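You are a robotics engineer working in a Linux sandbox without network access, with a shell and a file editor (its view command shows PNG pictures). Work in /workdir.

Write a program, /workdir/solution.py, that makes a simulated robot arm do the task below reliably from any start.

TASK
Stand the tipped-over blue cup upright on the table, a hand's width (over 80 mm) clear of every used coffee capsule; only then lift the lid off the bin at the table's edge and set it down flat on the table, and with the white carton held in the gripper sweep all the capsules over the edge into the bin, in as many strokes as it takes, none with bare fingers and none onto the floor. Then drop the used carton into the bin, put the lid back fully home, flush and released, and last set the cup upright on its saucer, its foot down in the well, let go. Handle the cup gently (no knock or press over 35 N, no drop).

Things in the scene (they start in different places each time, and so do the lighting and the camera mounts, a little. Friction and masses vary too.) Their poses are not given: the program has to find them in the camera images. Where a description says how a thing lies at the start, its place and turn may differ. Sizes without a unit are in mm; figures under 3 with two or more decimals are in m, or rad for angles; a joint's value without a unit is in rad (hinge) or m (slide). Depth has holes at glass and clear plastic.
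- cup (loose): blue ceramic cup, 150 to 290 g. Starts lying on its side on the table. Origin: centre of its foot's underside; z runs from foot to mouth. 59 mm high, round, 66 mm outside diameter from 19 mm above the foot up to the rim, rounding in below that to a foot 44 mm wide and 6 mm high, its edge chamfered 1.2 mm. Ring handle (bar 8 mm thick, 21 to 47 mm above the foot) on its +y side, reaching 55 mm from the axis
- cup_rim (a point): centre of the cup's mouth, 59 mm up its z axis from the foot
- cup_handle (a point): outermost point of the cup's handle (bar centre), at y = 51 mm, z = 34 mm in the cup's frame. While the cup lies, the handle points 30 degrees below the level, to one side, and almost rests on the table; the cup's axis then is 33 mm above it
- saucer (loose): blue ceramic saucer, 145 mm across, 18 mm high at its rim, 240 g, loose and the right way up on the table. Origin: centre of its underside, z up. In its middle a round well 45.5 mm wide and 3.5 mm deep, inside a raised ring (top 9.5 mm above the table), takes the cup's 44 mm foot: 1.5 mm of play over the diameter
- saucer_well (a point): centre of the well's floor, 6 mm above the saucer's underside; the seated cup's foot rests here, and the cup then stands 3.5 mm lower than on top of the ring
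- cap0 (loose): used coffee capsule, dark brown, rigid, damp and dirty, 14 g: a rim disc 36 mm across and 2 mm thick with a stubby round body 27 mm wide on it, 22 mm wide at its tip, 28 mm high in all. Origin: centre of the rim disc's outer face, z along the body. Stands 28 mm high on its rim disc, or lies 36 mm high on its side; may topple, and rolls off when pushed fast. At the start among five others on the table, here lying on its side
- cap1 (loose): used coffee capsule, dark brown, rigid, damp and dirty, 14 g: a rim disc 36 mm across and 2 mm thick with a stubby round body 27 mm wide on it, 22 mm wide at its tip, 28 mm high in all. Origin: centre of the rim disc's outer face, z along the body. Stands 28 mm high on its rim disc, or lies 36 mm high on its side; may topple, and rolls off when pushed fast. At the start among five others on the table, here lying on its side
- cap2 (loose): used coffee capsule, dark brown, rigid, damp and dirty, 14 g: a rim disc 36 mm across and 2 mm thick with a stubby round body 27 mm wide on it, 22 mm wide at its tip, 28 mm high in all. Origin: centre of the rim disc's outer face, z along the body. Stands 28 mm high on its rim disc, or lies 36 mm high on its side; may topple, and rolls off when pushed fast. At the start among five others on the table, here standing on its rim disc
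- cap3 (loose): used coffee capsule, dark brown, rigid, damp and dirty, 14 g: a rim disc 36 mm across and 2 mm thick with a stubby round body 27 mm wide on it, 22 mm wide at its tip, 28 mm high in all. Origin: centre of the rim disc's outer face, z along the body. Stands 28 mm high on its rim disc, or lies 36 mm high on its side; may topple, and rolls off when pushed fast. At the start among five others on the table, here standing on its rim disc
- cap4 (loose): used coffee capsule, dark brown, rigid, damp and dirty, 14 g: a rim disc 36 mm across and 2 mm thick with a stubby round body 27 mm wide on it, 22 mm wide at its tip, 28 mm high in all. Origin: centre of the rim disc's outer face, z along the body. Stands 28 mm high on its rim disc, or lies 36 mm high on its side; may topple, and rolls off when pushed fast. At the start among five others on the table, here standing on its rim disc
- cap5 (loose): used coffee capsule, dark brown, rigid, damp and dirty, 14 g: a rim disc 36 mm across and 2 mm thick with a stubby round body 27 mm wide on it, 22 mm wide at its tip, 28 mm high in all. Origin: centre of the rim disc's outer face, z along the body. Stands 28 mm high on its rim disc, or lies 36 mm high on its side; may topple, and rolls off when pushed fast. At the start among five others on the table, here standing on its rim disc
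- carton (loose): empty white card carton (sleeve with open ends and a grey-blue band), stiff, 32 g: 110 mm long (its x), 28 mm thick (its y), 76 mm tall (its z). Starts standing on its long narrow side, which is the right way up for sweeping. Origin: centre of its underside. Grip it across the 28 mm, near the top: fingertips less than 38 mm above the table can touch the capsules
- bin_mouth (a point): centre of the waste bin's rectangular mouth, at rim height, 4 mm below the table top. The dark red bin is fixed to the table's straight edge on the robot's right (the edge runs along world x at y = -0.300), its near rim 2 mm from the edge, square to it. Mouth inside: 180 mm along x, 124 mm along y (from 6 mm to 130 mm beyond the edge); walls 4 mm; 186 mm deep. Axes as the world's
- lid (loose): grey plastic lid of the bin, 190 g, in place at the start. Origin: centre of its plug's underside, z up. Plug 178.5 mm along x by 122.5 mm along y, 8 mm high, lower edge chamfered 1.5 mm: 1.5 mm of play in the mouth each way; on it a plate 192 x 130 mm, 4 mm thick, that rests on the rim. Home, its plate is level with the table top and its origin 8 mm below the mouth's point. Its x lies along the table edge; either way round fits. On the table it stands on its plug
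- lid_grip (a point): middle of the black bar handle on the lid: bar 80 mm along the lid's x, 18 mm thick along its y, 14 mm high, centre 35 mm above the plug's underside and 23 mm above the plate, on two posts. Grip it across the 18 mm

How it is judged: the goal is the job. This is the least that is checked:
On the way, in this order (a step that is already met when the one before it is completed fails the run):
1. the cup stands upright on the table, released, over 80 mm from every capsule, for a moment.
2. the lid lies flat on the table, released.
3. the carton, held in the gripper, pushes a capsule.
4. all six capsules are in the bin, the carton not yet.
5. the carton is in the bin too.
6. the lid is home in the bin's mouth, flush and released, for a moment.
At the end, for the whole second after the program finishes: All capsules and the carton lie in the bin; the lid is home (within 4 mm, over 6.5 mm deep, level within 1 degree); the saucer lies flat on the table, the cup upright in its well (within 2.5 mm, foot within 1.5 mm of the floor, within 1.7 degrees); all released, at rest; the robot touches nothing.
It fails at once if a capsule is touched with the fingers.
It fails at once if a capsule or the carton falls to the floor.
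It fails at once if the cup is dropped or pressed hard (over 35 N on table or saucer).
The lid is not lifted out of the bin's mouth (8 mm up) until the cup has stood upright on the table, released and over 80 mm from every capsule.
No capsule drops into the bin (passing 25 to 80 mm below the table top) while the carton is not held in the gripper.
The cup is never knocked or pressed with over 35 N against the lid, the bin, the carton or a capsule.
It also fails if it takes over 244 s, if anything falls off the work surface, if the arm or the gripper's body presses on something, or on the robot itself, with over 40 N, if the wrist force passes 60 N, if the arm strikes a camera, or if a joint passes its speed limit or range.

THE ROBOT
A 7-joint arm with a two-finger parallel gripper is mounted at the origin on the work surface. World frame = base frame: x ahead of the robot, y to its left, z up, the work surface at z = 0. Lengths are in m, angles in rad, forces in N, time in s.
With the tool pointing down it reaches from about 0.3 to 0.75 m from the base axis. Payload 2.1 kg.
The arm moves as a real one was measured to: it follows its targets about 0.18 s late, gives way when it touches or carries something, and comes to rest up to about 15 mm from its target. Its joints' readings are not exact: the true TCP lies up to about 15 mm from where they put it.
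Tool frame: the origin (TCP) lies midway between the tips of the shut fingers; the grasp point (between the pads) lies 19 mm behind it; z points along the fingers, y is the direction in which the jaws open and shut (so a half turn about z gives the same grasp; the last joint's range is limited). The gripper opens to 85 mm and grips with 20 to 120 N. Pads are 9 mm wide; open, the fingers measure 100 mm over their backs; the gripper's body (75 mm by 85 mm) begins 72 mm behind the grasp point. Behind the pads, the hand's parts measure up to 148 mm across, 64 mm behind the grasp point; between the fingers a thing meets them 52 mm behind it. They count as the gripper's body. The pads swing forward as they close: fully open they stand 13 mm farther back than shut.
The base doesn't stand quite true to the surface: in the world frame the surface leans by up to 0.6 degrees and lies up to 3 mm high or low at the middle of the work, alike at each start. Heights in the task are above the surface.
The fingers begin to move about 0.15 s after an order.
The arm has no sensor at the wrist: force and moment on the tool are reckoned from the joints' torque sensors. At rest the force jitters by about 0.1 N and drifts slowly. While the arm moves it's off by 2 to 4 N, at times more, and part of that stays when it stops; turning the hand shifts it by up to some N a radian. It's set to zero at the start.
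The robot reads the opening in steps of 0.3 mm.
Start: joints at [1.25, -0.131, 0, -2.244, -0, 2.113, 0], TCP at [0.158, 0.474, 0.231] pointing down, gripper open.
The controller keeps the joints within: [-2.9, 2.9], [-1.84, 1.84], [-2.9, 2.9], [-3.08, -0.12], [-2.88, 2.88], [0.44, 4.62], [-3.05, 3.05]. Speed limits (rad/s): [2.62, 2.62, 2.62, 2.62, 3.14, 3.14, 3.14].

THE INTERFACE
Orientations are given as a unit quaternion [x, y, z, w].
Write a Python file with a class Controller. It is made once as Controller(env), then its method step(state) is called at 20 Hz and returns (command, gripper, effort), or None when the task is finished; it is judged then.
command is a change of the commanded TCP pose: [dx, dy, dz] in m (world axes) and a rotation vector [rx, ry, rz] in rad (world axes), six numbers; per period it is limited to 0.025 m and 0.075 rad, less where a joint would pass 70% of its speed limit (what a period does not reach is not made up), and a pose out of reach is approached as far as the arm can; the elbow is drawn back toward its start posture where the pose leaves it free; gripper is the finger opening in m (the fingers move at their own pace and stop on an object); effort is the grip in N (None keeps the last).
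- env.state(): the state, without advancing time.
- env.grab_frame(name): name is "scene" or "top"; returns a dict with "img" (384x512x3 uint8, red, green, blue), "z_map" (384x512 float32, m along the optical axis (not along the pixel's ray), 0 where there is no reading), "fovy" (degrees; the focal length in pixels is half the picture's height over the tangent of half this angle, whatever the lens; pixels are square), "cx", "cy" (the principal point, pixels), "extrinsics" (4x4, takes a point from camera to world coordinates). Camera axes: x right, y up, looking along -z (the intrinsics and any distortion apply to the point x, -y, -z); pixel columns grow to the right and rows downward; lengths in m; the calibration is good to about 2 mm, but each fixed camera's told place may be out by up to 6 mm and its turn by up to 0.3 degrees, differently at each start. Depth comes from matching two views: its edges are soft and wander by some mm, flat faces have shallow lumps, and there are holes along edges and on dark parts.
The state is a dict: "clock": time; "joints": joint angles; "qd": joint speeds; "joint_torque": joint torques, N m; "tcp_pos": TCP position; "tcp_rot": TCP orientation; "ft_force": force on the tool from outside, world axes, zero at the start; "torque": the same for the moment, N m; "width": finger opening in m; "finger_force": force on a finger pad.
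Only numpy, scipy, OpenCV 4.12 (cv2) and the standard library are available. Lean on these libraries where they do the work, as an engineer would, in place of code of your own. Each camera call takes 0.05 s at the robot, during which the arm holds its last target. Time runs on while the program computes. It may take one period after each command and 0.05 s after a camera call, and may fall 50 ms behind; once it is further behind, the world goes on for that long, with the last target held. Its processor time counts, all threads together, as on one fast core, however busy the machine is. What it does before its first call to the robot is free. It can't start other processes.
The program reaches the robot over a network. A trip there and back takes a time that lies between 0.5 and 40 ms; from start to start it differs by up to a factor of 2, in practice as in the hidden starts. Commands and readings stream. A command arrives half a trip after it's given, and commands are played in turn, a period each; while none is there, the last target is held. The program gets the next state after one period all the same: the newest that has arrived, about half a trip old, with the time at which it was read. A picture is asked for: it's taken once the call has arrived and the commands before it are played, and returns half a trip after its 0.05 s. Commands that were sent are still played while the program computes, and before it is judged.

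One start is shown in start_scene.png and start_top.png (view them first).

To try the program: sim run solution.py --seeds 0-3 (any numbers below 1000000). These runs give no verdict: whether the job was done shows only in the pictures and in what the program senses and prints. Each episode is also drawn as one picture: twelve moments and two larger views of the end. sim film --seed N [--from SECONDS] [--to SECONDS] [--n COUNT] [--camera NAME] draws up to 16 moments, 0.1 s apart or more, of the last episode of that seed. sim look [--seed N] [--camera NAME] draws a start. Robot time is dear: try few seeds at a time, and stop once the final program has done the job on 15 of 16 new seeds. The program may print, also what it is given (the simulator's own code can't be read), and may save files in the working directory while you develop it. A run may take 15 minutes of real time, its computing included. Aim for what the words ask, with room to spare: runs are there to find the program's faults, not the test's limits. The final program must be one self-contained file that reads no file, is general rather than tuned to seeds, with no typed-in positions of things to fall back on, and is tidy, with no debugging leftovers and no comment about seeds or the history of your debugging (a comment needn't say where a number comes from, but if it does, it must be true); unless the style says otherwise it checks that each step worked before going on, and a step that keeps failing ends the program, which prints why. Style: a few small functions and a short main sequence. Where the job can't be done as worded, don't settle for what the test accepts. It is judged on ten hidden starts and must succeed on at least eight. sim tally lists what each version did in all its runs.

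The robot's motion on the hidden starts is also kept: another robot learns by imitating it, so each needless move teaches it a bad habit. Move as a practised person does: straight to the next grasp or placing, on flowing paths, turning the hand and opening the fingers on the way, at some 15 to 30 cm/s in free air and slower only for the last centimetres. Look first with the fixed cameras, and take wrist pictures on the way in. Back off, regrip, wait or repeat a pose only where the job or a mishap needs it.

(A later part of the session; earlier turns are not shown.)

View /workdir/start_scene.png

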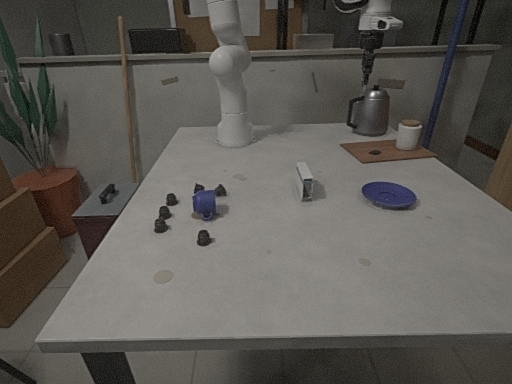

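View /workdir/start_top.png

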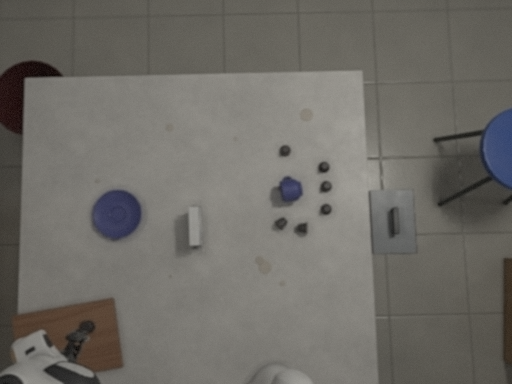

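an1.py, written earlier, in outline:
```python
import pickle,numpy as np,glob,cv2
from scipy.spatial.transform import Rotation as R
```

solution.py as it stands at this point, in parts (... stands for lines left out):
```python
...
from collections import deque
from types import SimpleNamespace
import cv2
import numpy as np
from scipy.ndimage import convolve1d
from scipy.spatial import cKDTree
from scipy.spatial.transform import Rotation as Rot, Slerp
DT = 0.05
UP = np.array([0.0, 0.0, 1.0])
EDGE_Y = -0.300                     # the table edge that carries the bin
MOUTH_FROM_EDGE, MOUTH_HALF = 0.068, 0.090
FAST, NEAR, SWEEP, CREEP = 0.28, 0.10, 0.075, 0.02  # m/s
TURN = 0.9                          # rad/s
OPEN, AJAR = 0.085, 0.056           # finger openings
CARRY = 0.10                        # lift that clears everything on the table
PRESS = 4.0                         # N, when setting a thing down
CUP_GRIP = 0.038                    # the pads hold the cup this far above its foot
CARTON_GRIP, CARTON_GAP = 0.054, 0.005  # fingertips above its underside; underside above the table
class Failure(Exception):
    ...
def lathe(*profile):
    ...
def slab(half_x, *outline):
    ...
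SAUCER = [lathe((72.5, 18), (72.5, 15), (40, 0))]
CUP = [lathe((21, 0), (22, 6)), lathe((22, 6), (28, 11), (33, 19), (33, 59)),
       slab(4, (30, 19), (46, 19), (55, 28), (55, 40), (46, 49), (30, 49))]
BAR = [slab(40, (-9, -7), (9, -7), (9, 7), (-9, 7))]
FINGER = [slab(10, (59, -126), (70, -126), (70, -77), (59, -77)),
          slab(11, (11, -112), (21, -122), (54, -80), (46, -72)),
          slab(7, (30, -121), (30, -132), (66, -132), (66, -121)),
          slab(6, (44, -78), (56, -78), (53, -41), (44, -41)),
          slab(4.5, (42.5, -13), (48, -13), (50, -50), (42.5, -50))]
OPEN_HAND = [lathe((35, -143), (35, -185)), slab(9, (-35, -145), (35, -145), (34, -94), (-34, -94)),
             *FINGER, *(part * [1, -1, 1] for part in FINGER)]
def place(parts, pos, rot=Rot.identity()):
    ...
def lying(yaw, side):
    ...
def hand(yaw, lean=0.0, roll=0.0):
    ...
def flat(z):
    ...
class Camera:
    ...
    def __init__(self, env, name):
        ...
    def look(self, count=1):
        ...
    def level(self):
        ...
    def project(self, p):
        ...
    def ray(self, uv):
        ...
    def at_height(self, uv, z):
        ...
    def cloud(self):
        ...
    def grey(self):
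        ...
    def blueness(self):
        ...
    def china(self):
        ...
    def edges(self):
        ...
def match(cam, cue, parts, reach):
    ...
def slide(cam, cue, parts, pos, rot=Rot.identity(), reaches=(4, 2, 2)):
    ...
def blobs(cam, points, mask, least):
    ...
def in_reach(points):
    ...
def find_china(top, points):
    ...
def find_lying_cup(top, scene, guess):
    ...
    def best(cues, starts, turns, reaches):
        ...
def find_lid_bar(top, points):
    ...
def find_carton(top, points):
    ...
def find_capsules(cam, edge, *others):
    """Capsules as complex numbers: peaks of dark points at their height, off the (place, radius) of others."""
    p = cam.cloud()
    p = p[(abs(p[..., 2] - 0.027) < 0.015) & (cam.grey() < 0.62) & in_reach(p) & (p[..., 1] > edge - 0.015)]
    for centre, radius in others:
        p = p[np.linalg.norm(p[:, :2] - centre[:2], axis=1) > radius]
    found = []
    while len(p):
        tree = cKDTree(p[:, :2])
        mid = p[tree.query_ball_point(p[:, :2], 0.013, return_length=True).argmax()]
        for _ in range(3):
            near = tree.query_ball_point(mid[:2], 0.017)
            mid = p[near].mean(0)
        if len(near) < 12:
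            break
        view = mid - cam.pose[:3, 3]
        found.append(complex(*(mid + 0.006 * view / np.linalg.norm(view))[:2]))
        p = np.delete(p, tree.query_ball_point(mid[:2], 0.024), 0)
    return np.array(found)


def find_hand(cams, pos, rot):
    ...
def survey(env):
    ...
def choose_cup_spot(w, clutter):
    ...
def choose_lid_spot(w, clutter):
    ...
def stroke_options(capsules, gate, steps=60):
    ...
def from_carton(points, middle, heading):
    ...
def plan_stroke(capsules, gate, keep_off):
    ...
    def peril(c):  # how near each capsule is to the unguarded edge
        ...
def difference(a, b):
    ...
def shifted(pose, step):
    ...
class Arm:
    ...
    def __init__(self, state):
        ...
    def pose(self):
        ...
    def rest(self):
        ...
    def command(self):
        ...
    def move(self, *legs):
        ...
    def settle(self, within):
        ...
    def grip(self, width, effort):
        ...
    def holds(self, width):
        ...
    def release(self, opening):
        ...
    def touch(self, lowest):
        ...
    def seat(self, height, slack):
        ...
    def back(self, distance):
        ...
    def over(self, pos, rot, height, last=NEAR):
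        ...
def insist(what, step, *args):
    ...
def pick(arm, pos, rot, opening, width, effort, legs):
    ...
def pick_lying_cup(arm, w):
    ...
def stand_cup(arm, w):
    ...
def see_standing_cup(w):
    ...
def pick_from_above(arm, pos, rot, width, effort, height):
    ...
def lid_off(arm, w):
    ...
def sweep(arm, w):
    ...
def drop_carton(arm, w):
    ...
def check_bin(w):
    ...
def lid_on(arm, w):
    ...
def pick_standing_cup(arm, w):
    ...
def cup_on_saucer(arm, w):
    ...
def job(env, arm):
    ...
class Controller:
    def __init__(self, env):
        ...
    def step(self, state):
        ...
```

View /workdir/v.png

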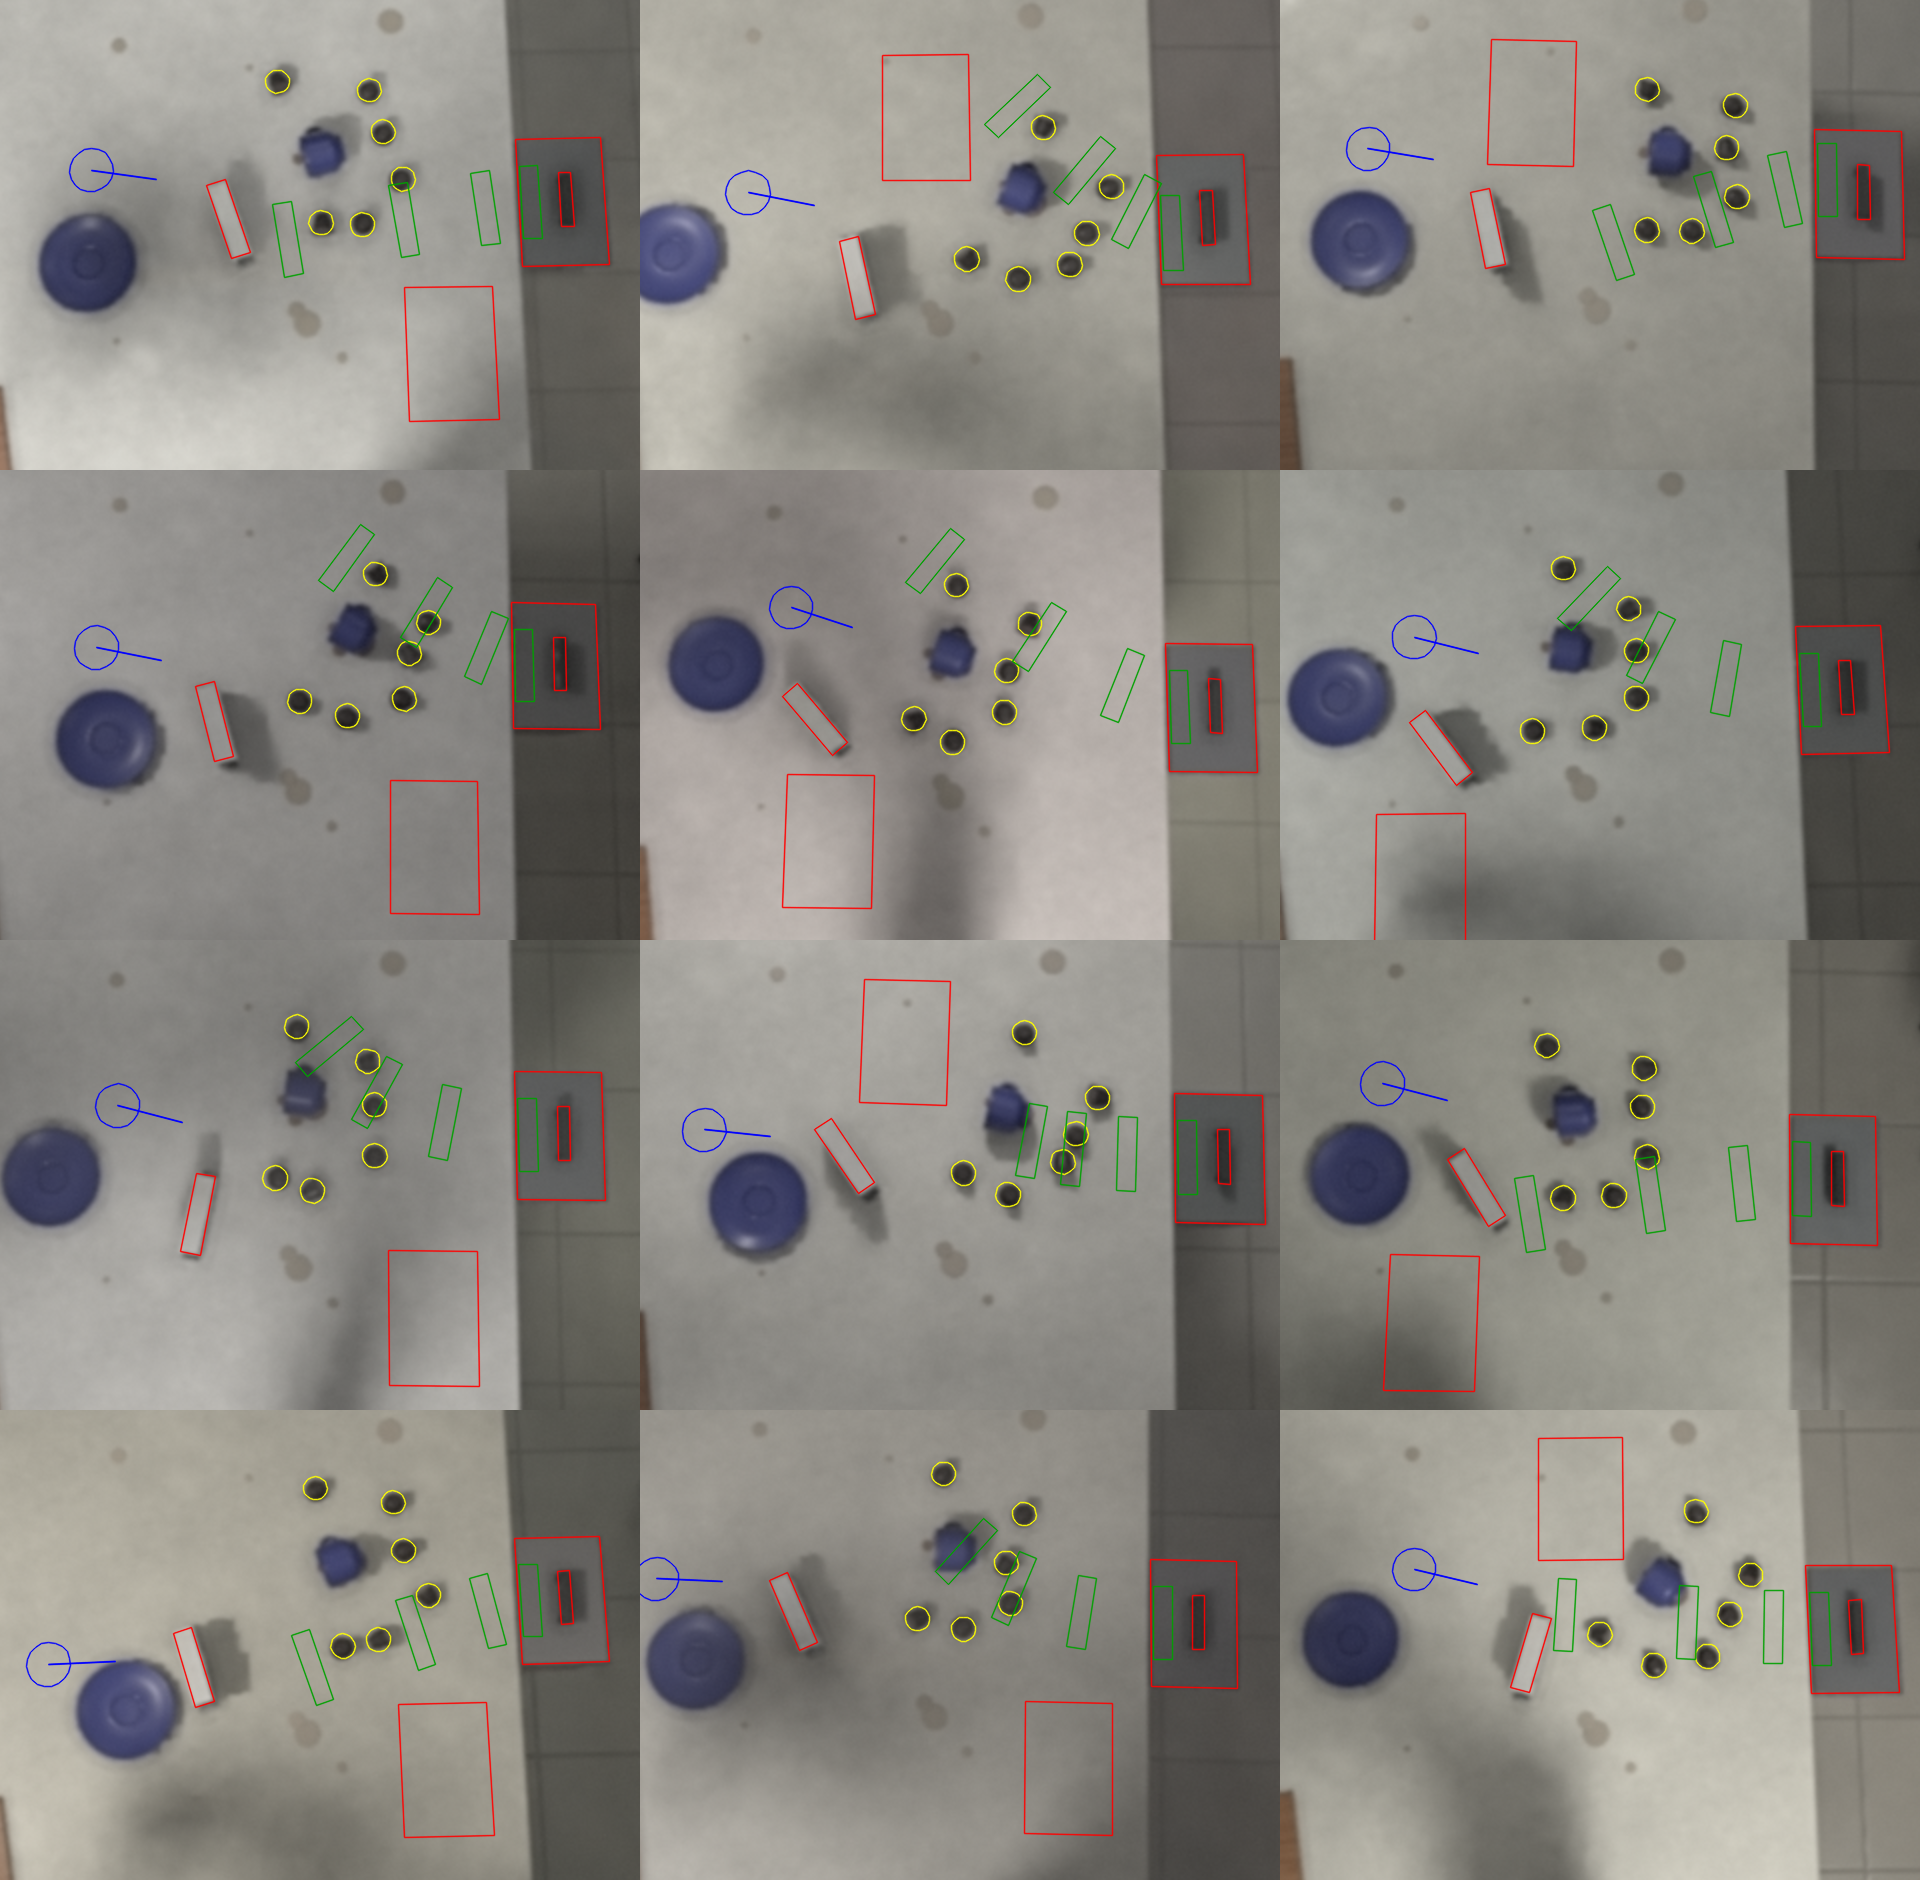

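```bash
cd /workdir; sed -i 's/mid + 0.006 \* view/mid + 0.003 * view/' solution.py; cat > tail.py <<'E'


import pickle, time
_Base = Controller
class _Env:
    def __init__(s, env): s.env=env; s.frames=[]
    def state(s): return s.env.state()
    def grab_frame(s, n):
        f=s.env.grab_frame(n); s.frames.append((n,s.env.state(),f)); return f
_plan=plan_stroke; _plans=[]
def plan_stroke(c,g,k):
    r=_plan(c,g,k); _plans.append((c,r)); return r
class Controller(_Base):
    def __init__(s, env):
        s.e=_Env(env); super().__init__(s.e); s.log=[]; s.last=None; s.keep={}
    def step(s, st):
        try: out=super().step(st)
        except Exception:
            import traceback; print(traceback.format_exc()); out=None
        g=s.job; names=[]
        while g is not None and g.gi_frame is not None:
            names.append(g.gi_code.co_name)
            if names[-1]=='job' and 'w' in g.gi_frame.f_locals: s.w=g.gi_frame.f_locals['w']
            if names[-1]=='seat': s.keep[names[-2]]=g.gi_frame.f_locals['height']
            g=g.gi_yieldfrom
        name='/'.join(n for n in names[1:] if n!='insist'); a=s.arm
        s.log.append(dict(st=st,name=name,pos=a.pose[0],goal=a.goal[0],err=difference(a.pose,a.expected),trim=a.trim.copy(),off=a.offset))
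        if out is None:
            w={k:v for k,v in vars(s.w).items() if k not in('top','scene')} if hasattr(s,'w') else {}
            cams={k:{q:getattr(getattr(s.w,k),q) for q in('pose','white','centre','focal')} for k in('top','scene')} if w else {}
            for n in('top','scene'): s.e.grab_frame(n)
            tag='%d'%(time.time()*1000%1e9)
            pickle.dump(dict(log=s.log,frames=s.e.frames,w=w,plans=_plans,keep=s.keep,cams=cams),open('runs/%s.pkl'%tag,'wb'))
            print('tag',tag,'strokes',[len(p[0]) for p in _plans],'off',np.round(a.offset*1e3,1))
            for k,h in s.keep.items():
                L=[l for l in s.log if l['name'].startswith(k+'/seat')]; T=[l for l in L if l['name'].endswith('touch')]
                print(k,'touch %.1f end %.1f search %.2fs'%((T[-1]['pos'][2]-h)*1e3,(L[-1]['pos'][2]-h)*1e3,(len(L)-len(T))*.05),'xyerr',np.round(T[-1]['err'][:2]*1e3,1),'moved',np.round((L[-1]['pos']-T[-1]['pos'])[:2]*1e3,1))
        return out
E
mkdir -p runs; cat > go.sh <<'E'
cat solution.py tail.py > dev.py; sim run dev.py --seeds $1
E
cat > an.py <<'E'
import pickle,sys,glob,os,numpy as np
from an1 import plot
fn=f'runs/{sys.argv[1]}.pkl' if len(sys.argv)>1 else max(glob.glob('runs/*'),key=os.path.getmtime)
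d=pickle.load(open(fn,'rb'));L=d['log'];last=None
np.set_printoptions(precision=1,suppress=True,linewidth=200)
for l in L:
    if l['name']!=last: last=l['name'];print('%.2f %-40s'%(l['st']['clock'],last),l['pos']*1e3,'err',l['err'][:3]*1e3,np.degrees(l['err'][3:]),'F',l['st']['ft_force'],'w %.1f'%(l['st']['width']*1e3))
t=np.array([l['st']['clock'] for l in L]);A=lambda k:np.array([l[k] for l in L]);S=lambda k:np.array([l['st'][k] for l in L])
plot([('z',t,A('pos')[:,2]),('speed',t[1:],np.linalg.norm(np.diff(A('pos'),axis=0),axis=1)/np.maximum(np.diff(t),.02)),('err',t,A('err')[:,:3]*1e3),('rerr',t,np.degrees(A('err')[:,3:])),('trim',t,A('trim')[:,:3]*1e3),('F',t,S('ft_force')),('qd',t,abs(S('qd')).max(1))],'v.png')
print('q range',S('joints').min(0),S('joints').max(0))
E
time sh go.sh 0; python3 an.py
```

```text
seed 0: ran (32.52 s, 0.13 s of it while the program computed)
  peaks (forces smoothed over 0.04 s; joint_speed as a share of its limit): {'wrist_N': 47.11, 'joint_speed': 0.49}
  printed:
    did not manage to grip the lid
    did not manage to grip the lid
    did not manage to grip the lid
    Stopped: could not grip the lid
    tag 217490394 strokes [] off [-2.1  6.8  2.6]
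seed 0 drawn, picture: /workdir/pics/film_17_0.png
1 run
0.00 pick_lying_cup/move                      [157.6 474.3 230.1] err [0. 0. 0.] [0. 0. 0.] F [0. 0. 0.] w 85.3
3.73 pick_lying_cup/settle                    [554.4 -51.8  70.8] err [ 3.4  0.1 -3.3] [-0.4  1.2  0.7] F [-1.1 -1.2 -5.3] w 84.9
3.98 pick_lying_cup/pick/move                 [551.9 -47.1  73. ] err [0. 0. 0.] [0. 0. 0.] F [-1.1 -1.4 -4.3] w 84.9
5.70 pick_lying_cup/pick/settle               [ 540.1 -109.7   16.7] err [-1.  -3.4 -2.6] [ 0.   0.2 -0.1] F [-0.8 -2.4 -4.6] w 84.9
6.50 pick_lying_cup/pick/grip                 [ 541.4 -107.7   16.6] err [ 0.4 -0.5 -1.7] [ 0.  -0.1  0.1] F [-0.1 -1.5 -4.1] w 84.9
7.00 stand_cup/move                           [ 542.8 -106.3   18.1] err [0. 0. 0.] [0. 0. 0.] F [-0.8 -1.2 -5.3] w 65.0
10.45 stand_cup/touch                          [551.6 320.5  44.9] err [ 0.   1.5 -2. ] [0.4 0.3 0.4] F [-1.  -0.5  0.1] w 65.0
11.95 stand_cup/release                        [552.7 320.1  25. ] err [0. 0. 0.] [0. 0. 0.] F [-1.3 -1.2  3. ] w 65.0
12.25 pick_from_above/pick/move                [553.4 321.   24.6] err [ 0.7  0.9 -0.3] [ 0.2 -0.1 -0. ] F [-1.  -0.6  2.2] w 84.2
16.35 pick_from_above/pick/settle              [ 514.4 -367.9   44.3] err [10.7 -0.6 31.7] [ 0.2 -1.2 -0.4] F [-2.3  5.6 43.5] w 64.7
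17.85 pick_from_above/pick/grip                [ 513.9 -367.5   43.4] err [10.3 -0.2 32.4] [-0.2 -1.   0. ] F [ 6.9  4.1 42.2] w 64.7
18.25 pick_from_above/pick/release             [ 514.  -367.7   44.2] err [0. 0. 0.] [0. 0. 0.] F [ 5.4  3.7 33.8] w 64.0
19.25 pick_from_above/pick/move                [ 510.  -366.5   45.8] err [-4.   1.3  1.6] [0.3 0.7 0.1] F [ 2.2 -3.6  3. ] w 63.7
21.85 pick_from_above/pick/settle              [ 504.2 -366.4   42.4] err [ 0.6  0.9 29.4] [-0.2 -0.1  0. ] F [-3.4  4.7 36.5] w 63.7
23.35 pick_from_above/pick/grip                [ 504.2 -366.4   42.1] err [ 0.6  0.9 31.1] [-0.  -0.2 -0.1] F [-4.1  6.9 43.3] w 63.7
23.75 pick_from_above/pick/release             [ 504.3 -366.8   42.4] err [0. 0. 0.] [0. 0. 0.] F [-3.8  6.  36.7] w 63.7
24.75 pick_from_above/pick/move                [ 503.6 -368.5   44.1] err [-0.8 -1.7  1.8] [-0.  0. -0.] F [ 3.3 -3.3  2.7] w 63.7
27.35 pick_from_above/pick/settle              [ 505.1 -366.9   41.4] err [ 1.5  0.4 28.6] [-0.2 -0.  -0. ] F [-2.8  3.3 34.6] w 63.7
28.85 pick_from_above/pick/grip                [ 505.2 -367.    41.1] err [ 1.6  0.3 30.1] [-0.1 -0.2 -0.1] F [-2.8  6.5 41.8] w 63.7
29.25 pick_from_above/pick/release             [ 505.1 -367.2   41.4] err [0. 0. 0.] [0. 0. 0.] F [-2.1  5.3 35.2] w 63.7
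30.25 pick_from_above/pick/move                [ 503.2 -370.1   43. ] err [-1.9 -2.9  1.6] [-0.  -0.  -0.3] F [ 3.1 -5.1  2.6] w 63.7
31.10                                          [ 507.  -364.3   85.6] err [2.1 2.8 0.6] [0.3 0.1 0.3] F [ 3.  -3.5 -1.5] w 63.4
q range [-0.6 -0.1 -0.4 -2.4 -0.7  1.9 -2.4] [ 1.3  0.6  0.2 -1.9  1.4  2.6  0. ]

real	3m30.679s
user	0m0.117s
sys	0m0.076s
```

View /workdir/pics/film_17_0.png

View /workdir/v.png

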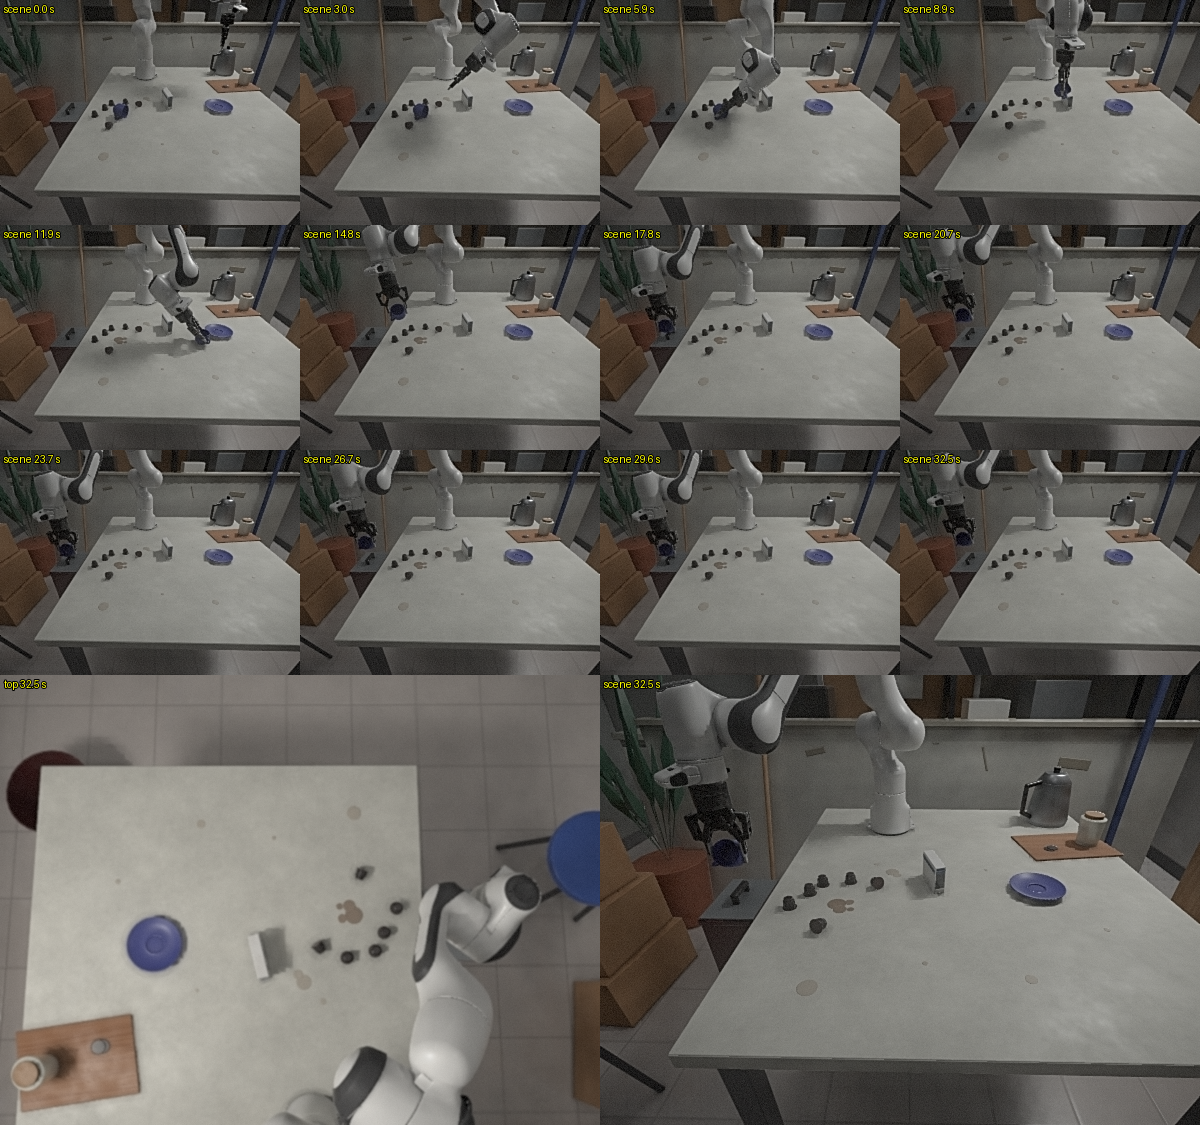

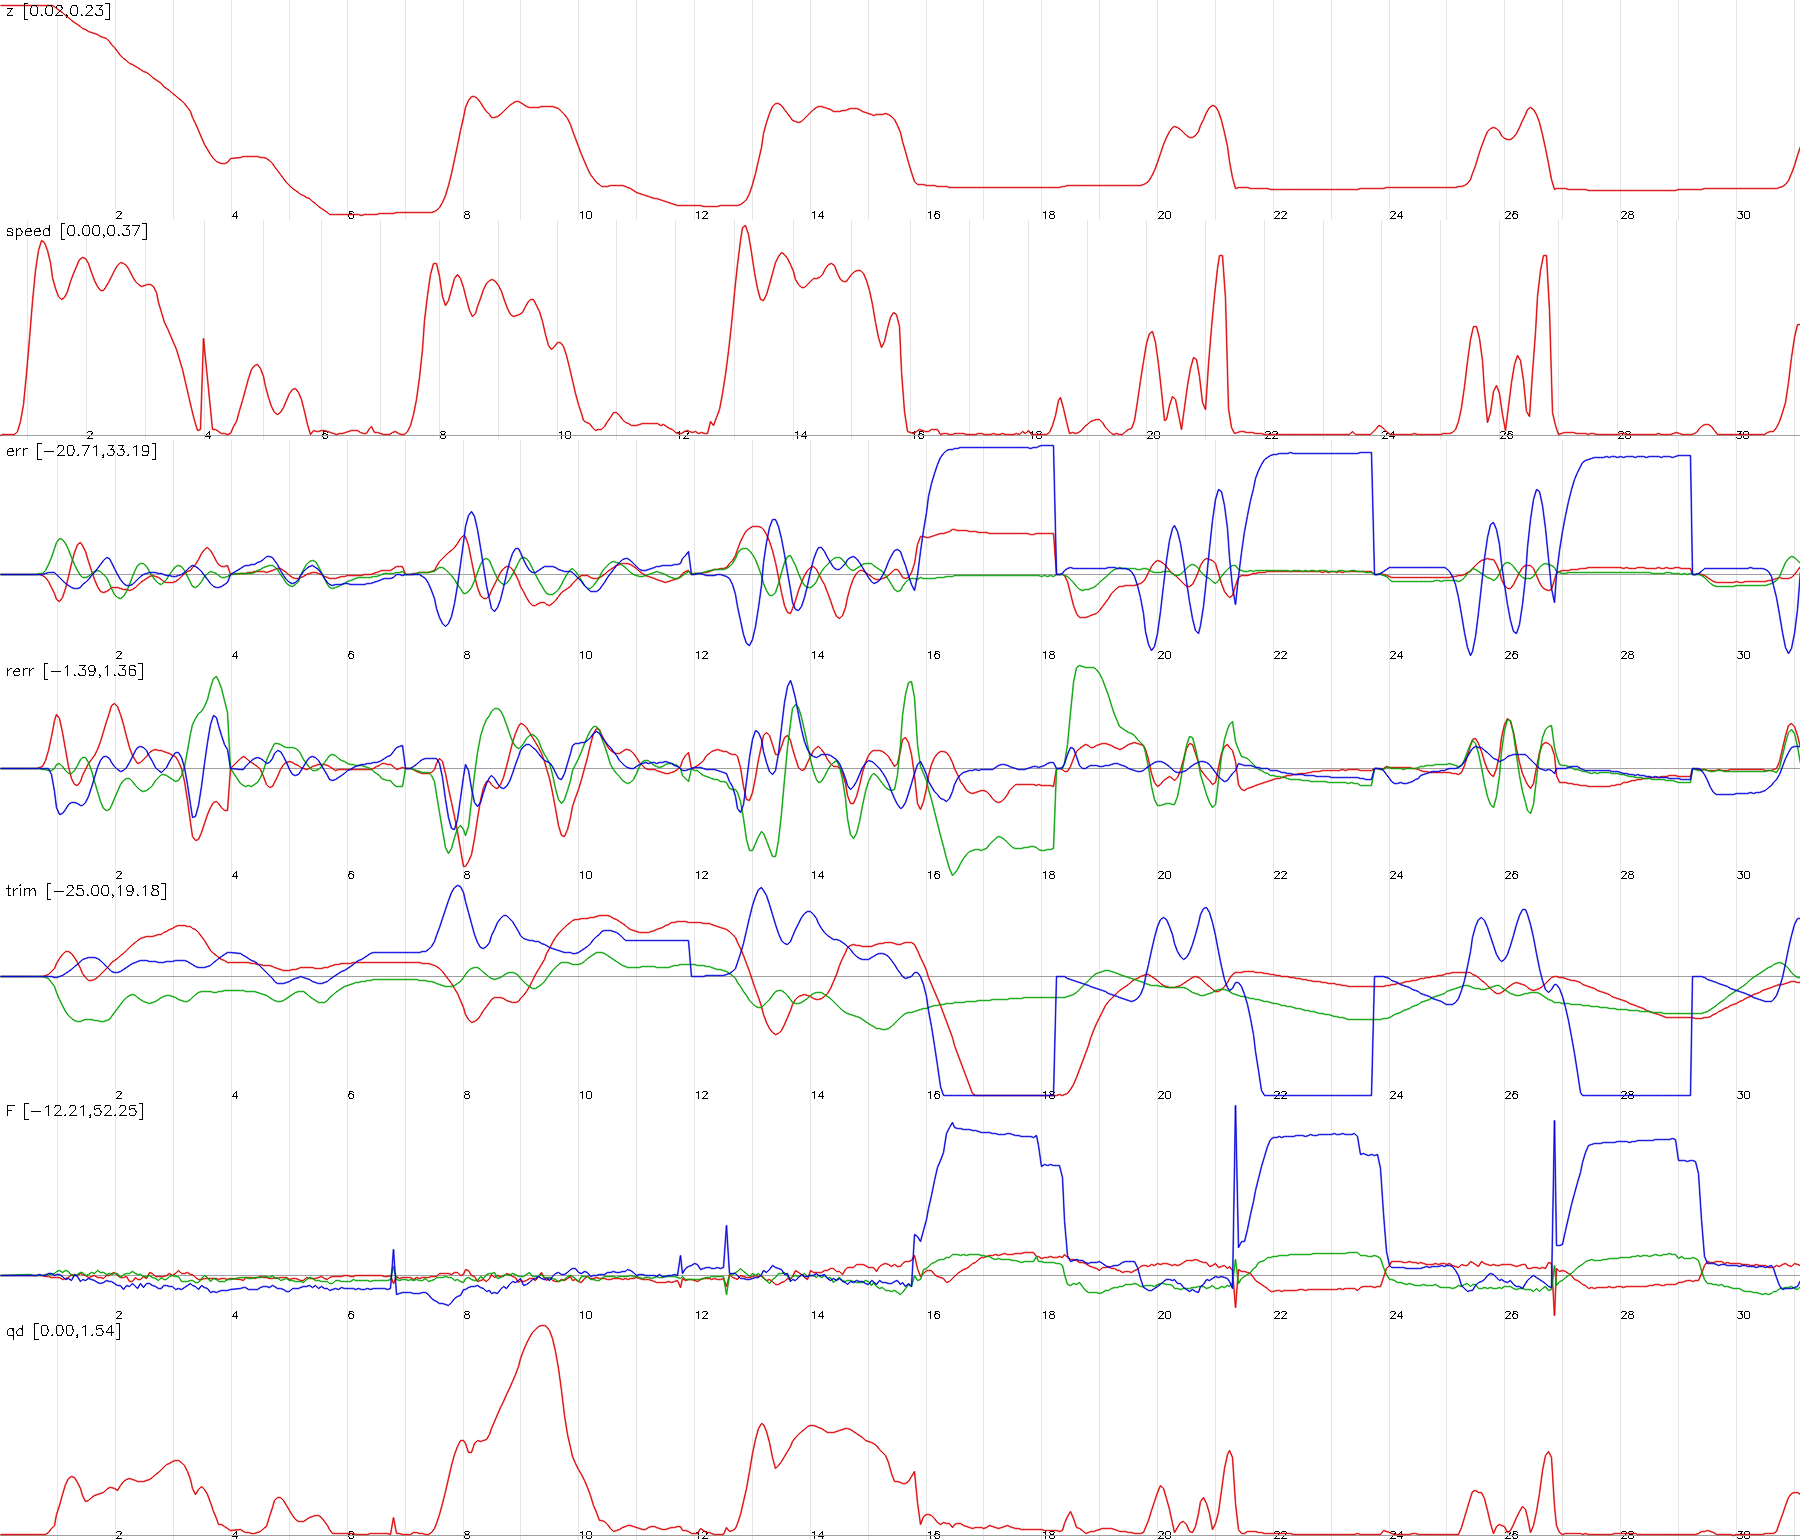

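```bash
cd /workdir; ls -l --time-style=full-iso dev.py runs pics; cat > t8.py <<'E'
import pickle,numpy as np,glob
from scipy.optimize import least_squares
from scipy.spatial.transform import Rotation as R
np.set_printoptions(precision=3,suppress=True,linewidth=200)
log,pics=pickle.load(open(sorted(glob.glob('data/e1_*'))[0],'rb'))
t=np.array([l[0]['clock'] for l in log]);n=np.searchsorted(t,30)
D=[(np.array([l[1] for l in log])[:n],np.array([l[0]['tcp_pos'] for l in log])[:n])]
L=pickle.load(open('runs/217490394.pkl','rb'))['log']
A=lambda k:np.array([l[k] for l in L]);tt=np.array([l['st']['clock'] for l in L])
U=A('goal')+A('trim')[:,:3]-.6*A('err')[:,:3]-A('off');Y=A('pos')-A('off')
for a,b in((0,6.4),(12.3,15.6)):
    m=(tt>=a)&(tt<b);D.append((U[m],Y[m]))
def sim(u,y0,p):
    wn,ze,dl,fr=p;N=len(u);h=.01;T=np.arange(N*5)*h
    uu=np.interp(T-dl,np.arange(N)*.05,u);x=y0;v=0;o=[]
    for k in range(N*5):
        if k%5==0:o.append(x)
        v+=h*(wn*wn*(uu[k]-x)-2*ze*wn*v);f=h*wn*wn*fr;v=v-np.clip(v,-f,f);x+=h*v
    return np.array(o)
for k in range(3):
  for S in (D[:1],D[1:]):
    r=least_squares(lambda p:np.concatenate([sim(u[:,k],y[0,k],p)-y[:,k] for u,y in S]),[9,.7,.08,.003],x_scale=[1,.1,.01,.001]);print(k,r.x,r.fun.std()*1e3)
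E
python3 t8.py
```

```text
-rw-r--r-- 1 agent agent 32063 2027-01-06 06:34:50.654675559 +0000 dev.py

pics:
total 5232
-rw-r--r-- 1 agent agent 1774768 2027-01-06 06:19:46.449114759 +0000 film_16_0.png
-rw-r--r-- 1 agent agent 1848030 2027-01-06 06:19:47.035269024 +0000 film_16_1.png
-rw-r--r-- 1 agent agent 1728381 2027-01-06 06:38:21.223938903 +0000 film_17_0.png

runs:
total 13948
-rw-r--r-- 1 agent agent 14279921 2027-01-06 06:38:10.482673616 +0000 217490394.pkl
0 [11.196  1.043  0.077  0.004] 4.721346444895057
0 [8.38  0.935 0.045 0.   ] 5.4883499439668375
1 [18.805 -0.001  0.247  0.001] 2.7323740825039438
1 [8.273 0.662 0.076 0.004] 2.57328413741853
2 [6.357 0.473 0.066 0.002] 2.7668833632708094
2 [7.818 0.693 0.09  0.   ] 3.8201098722962303
```

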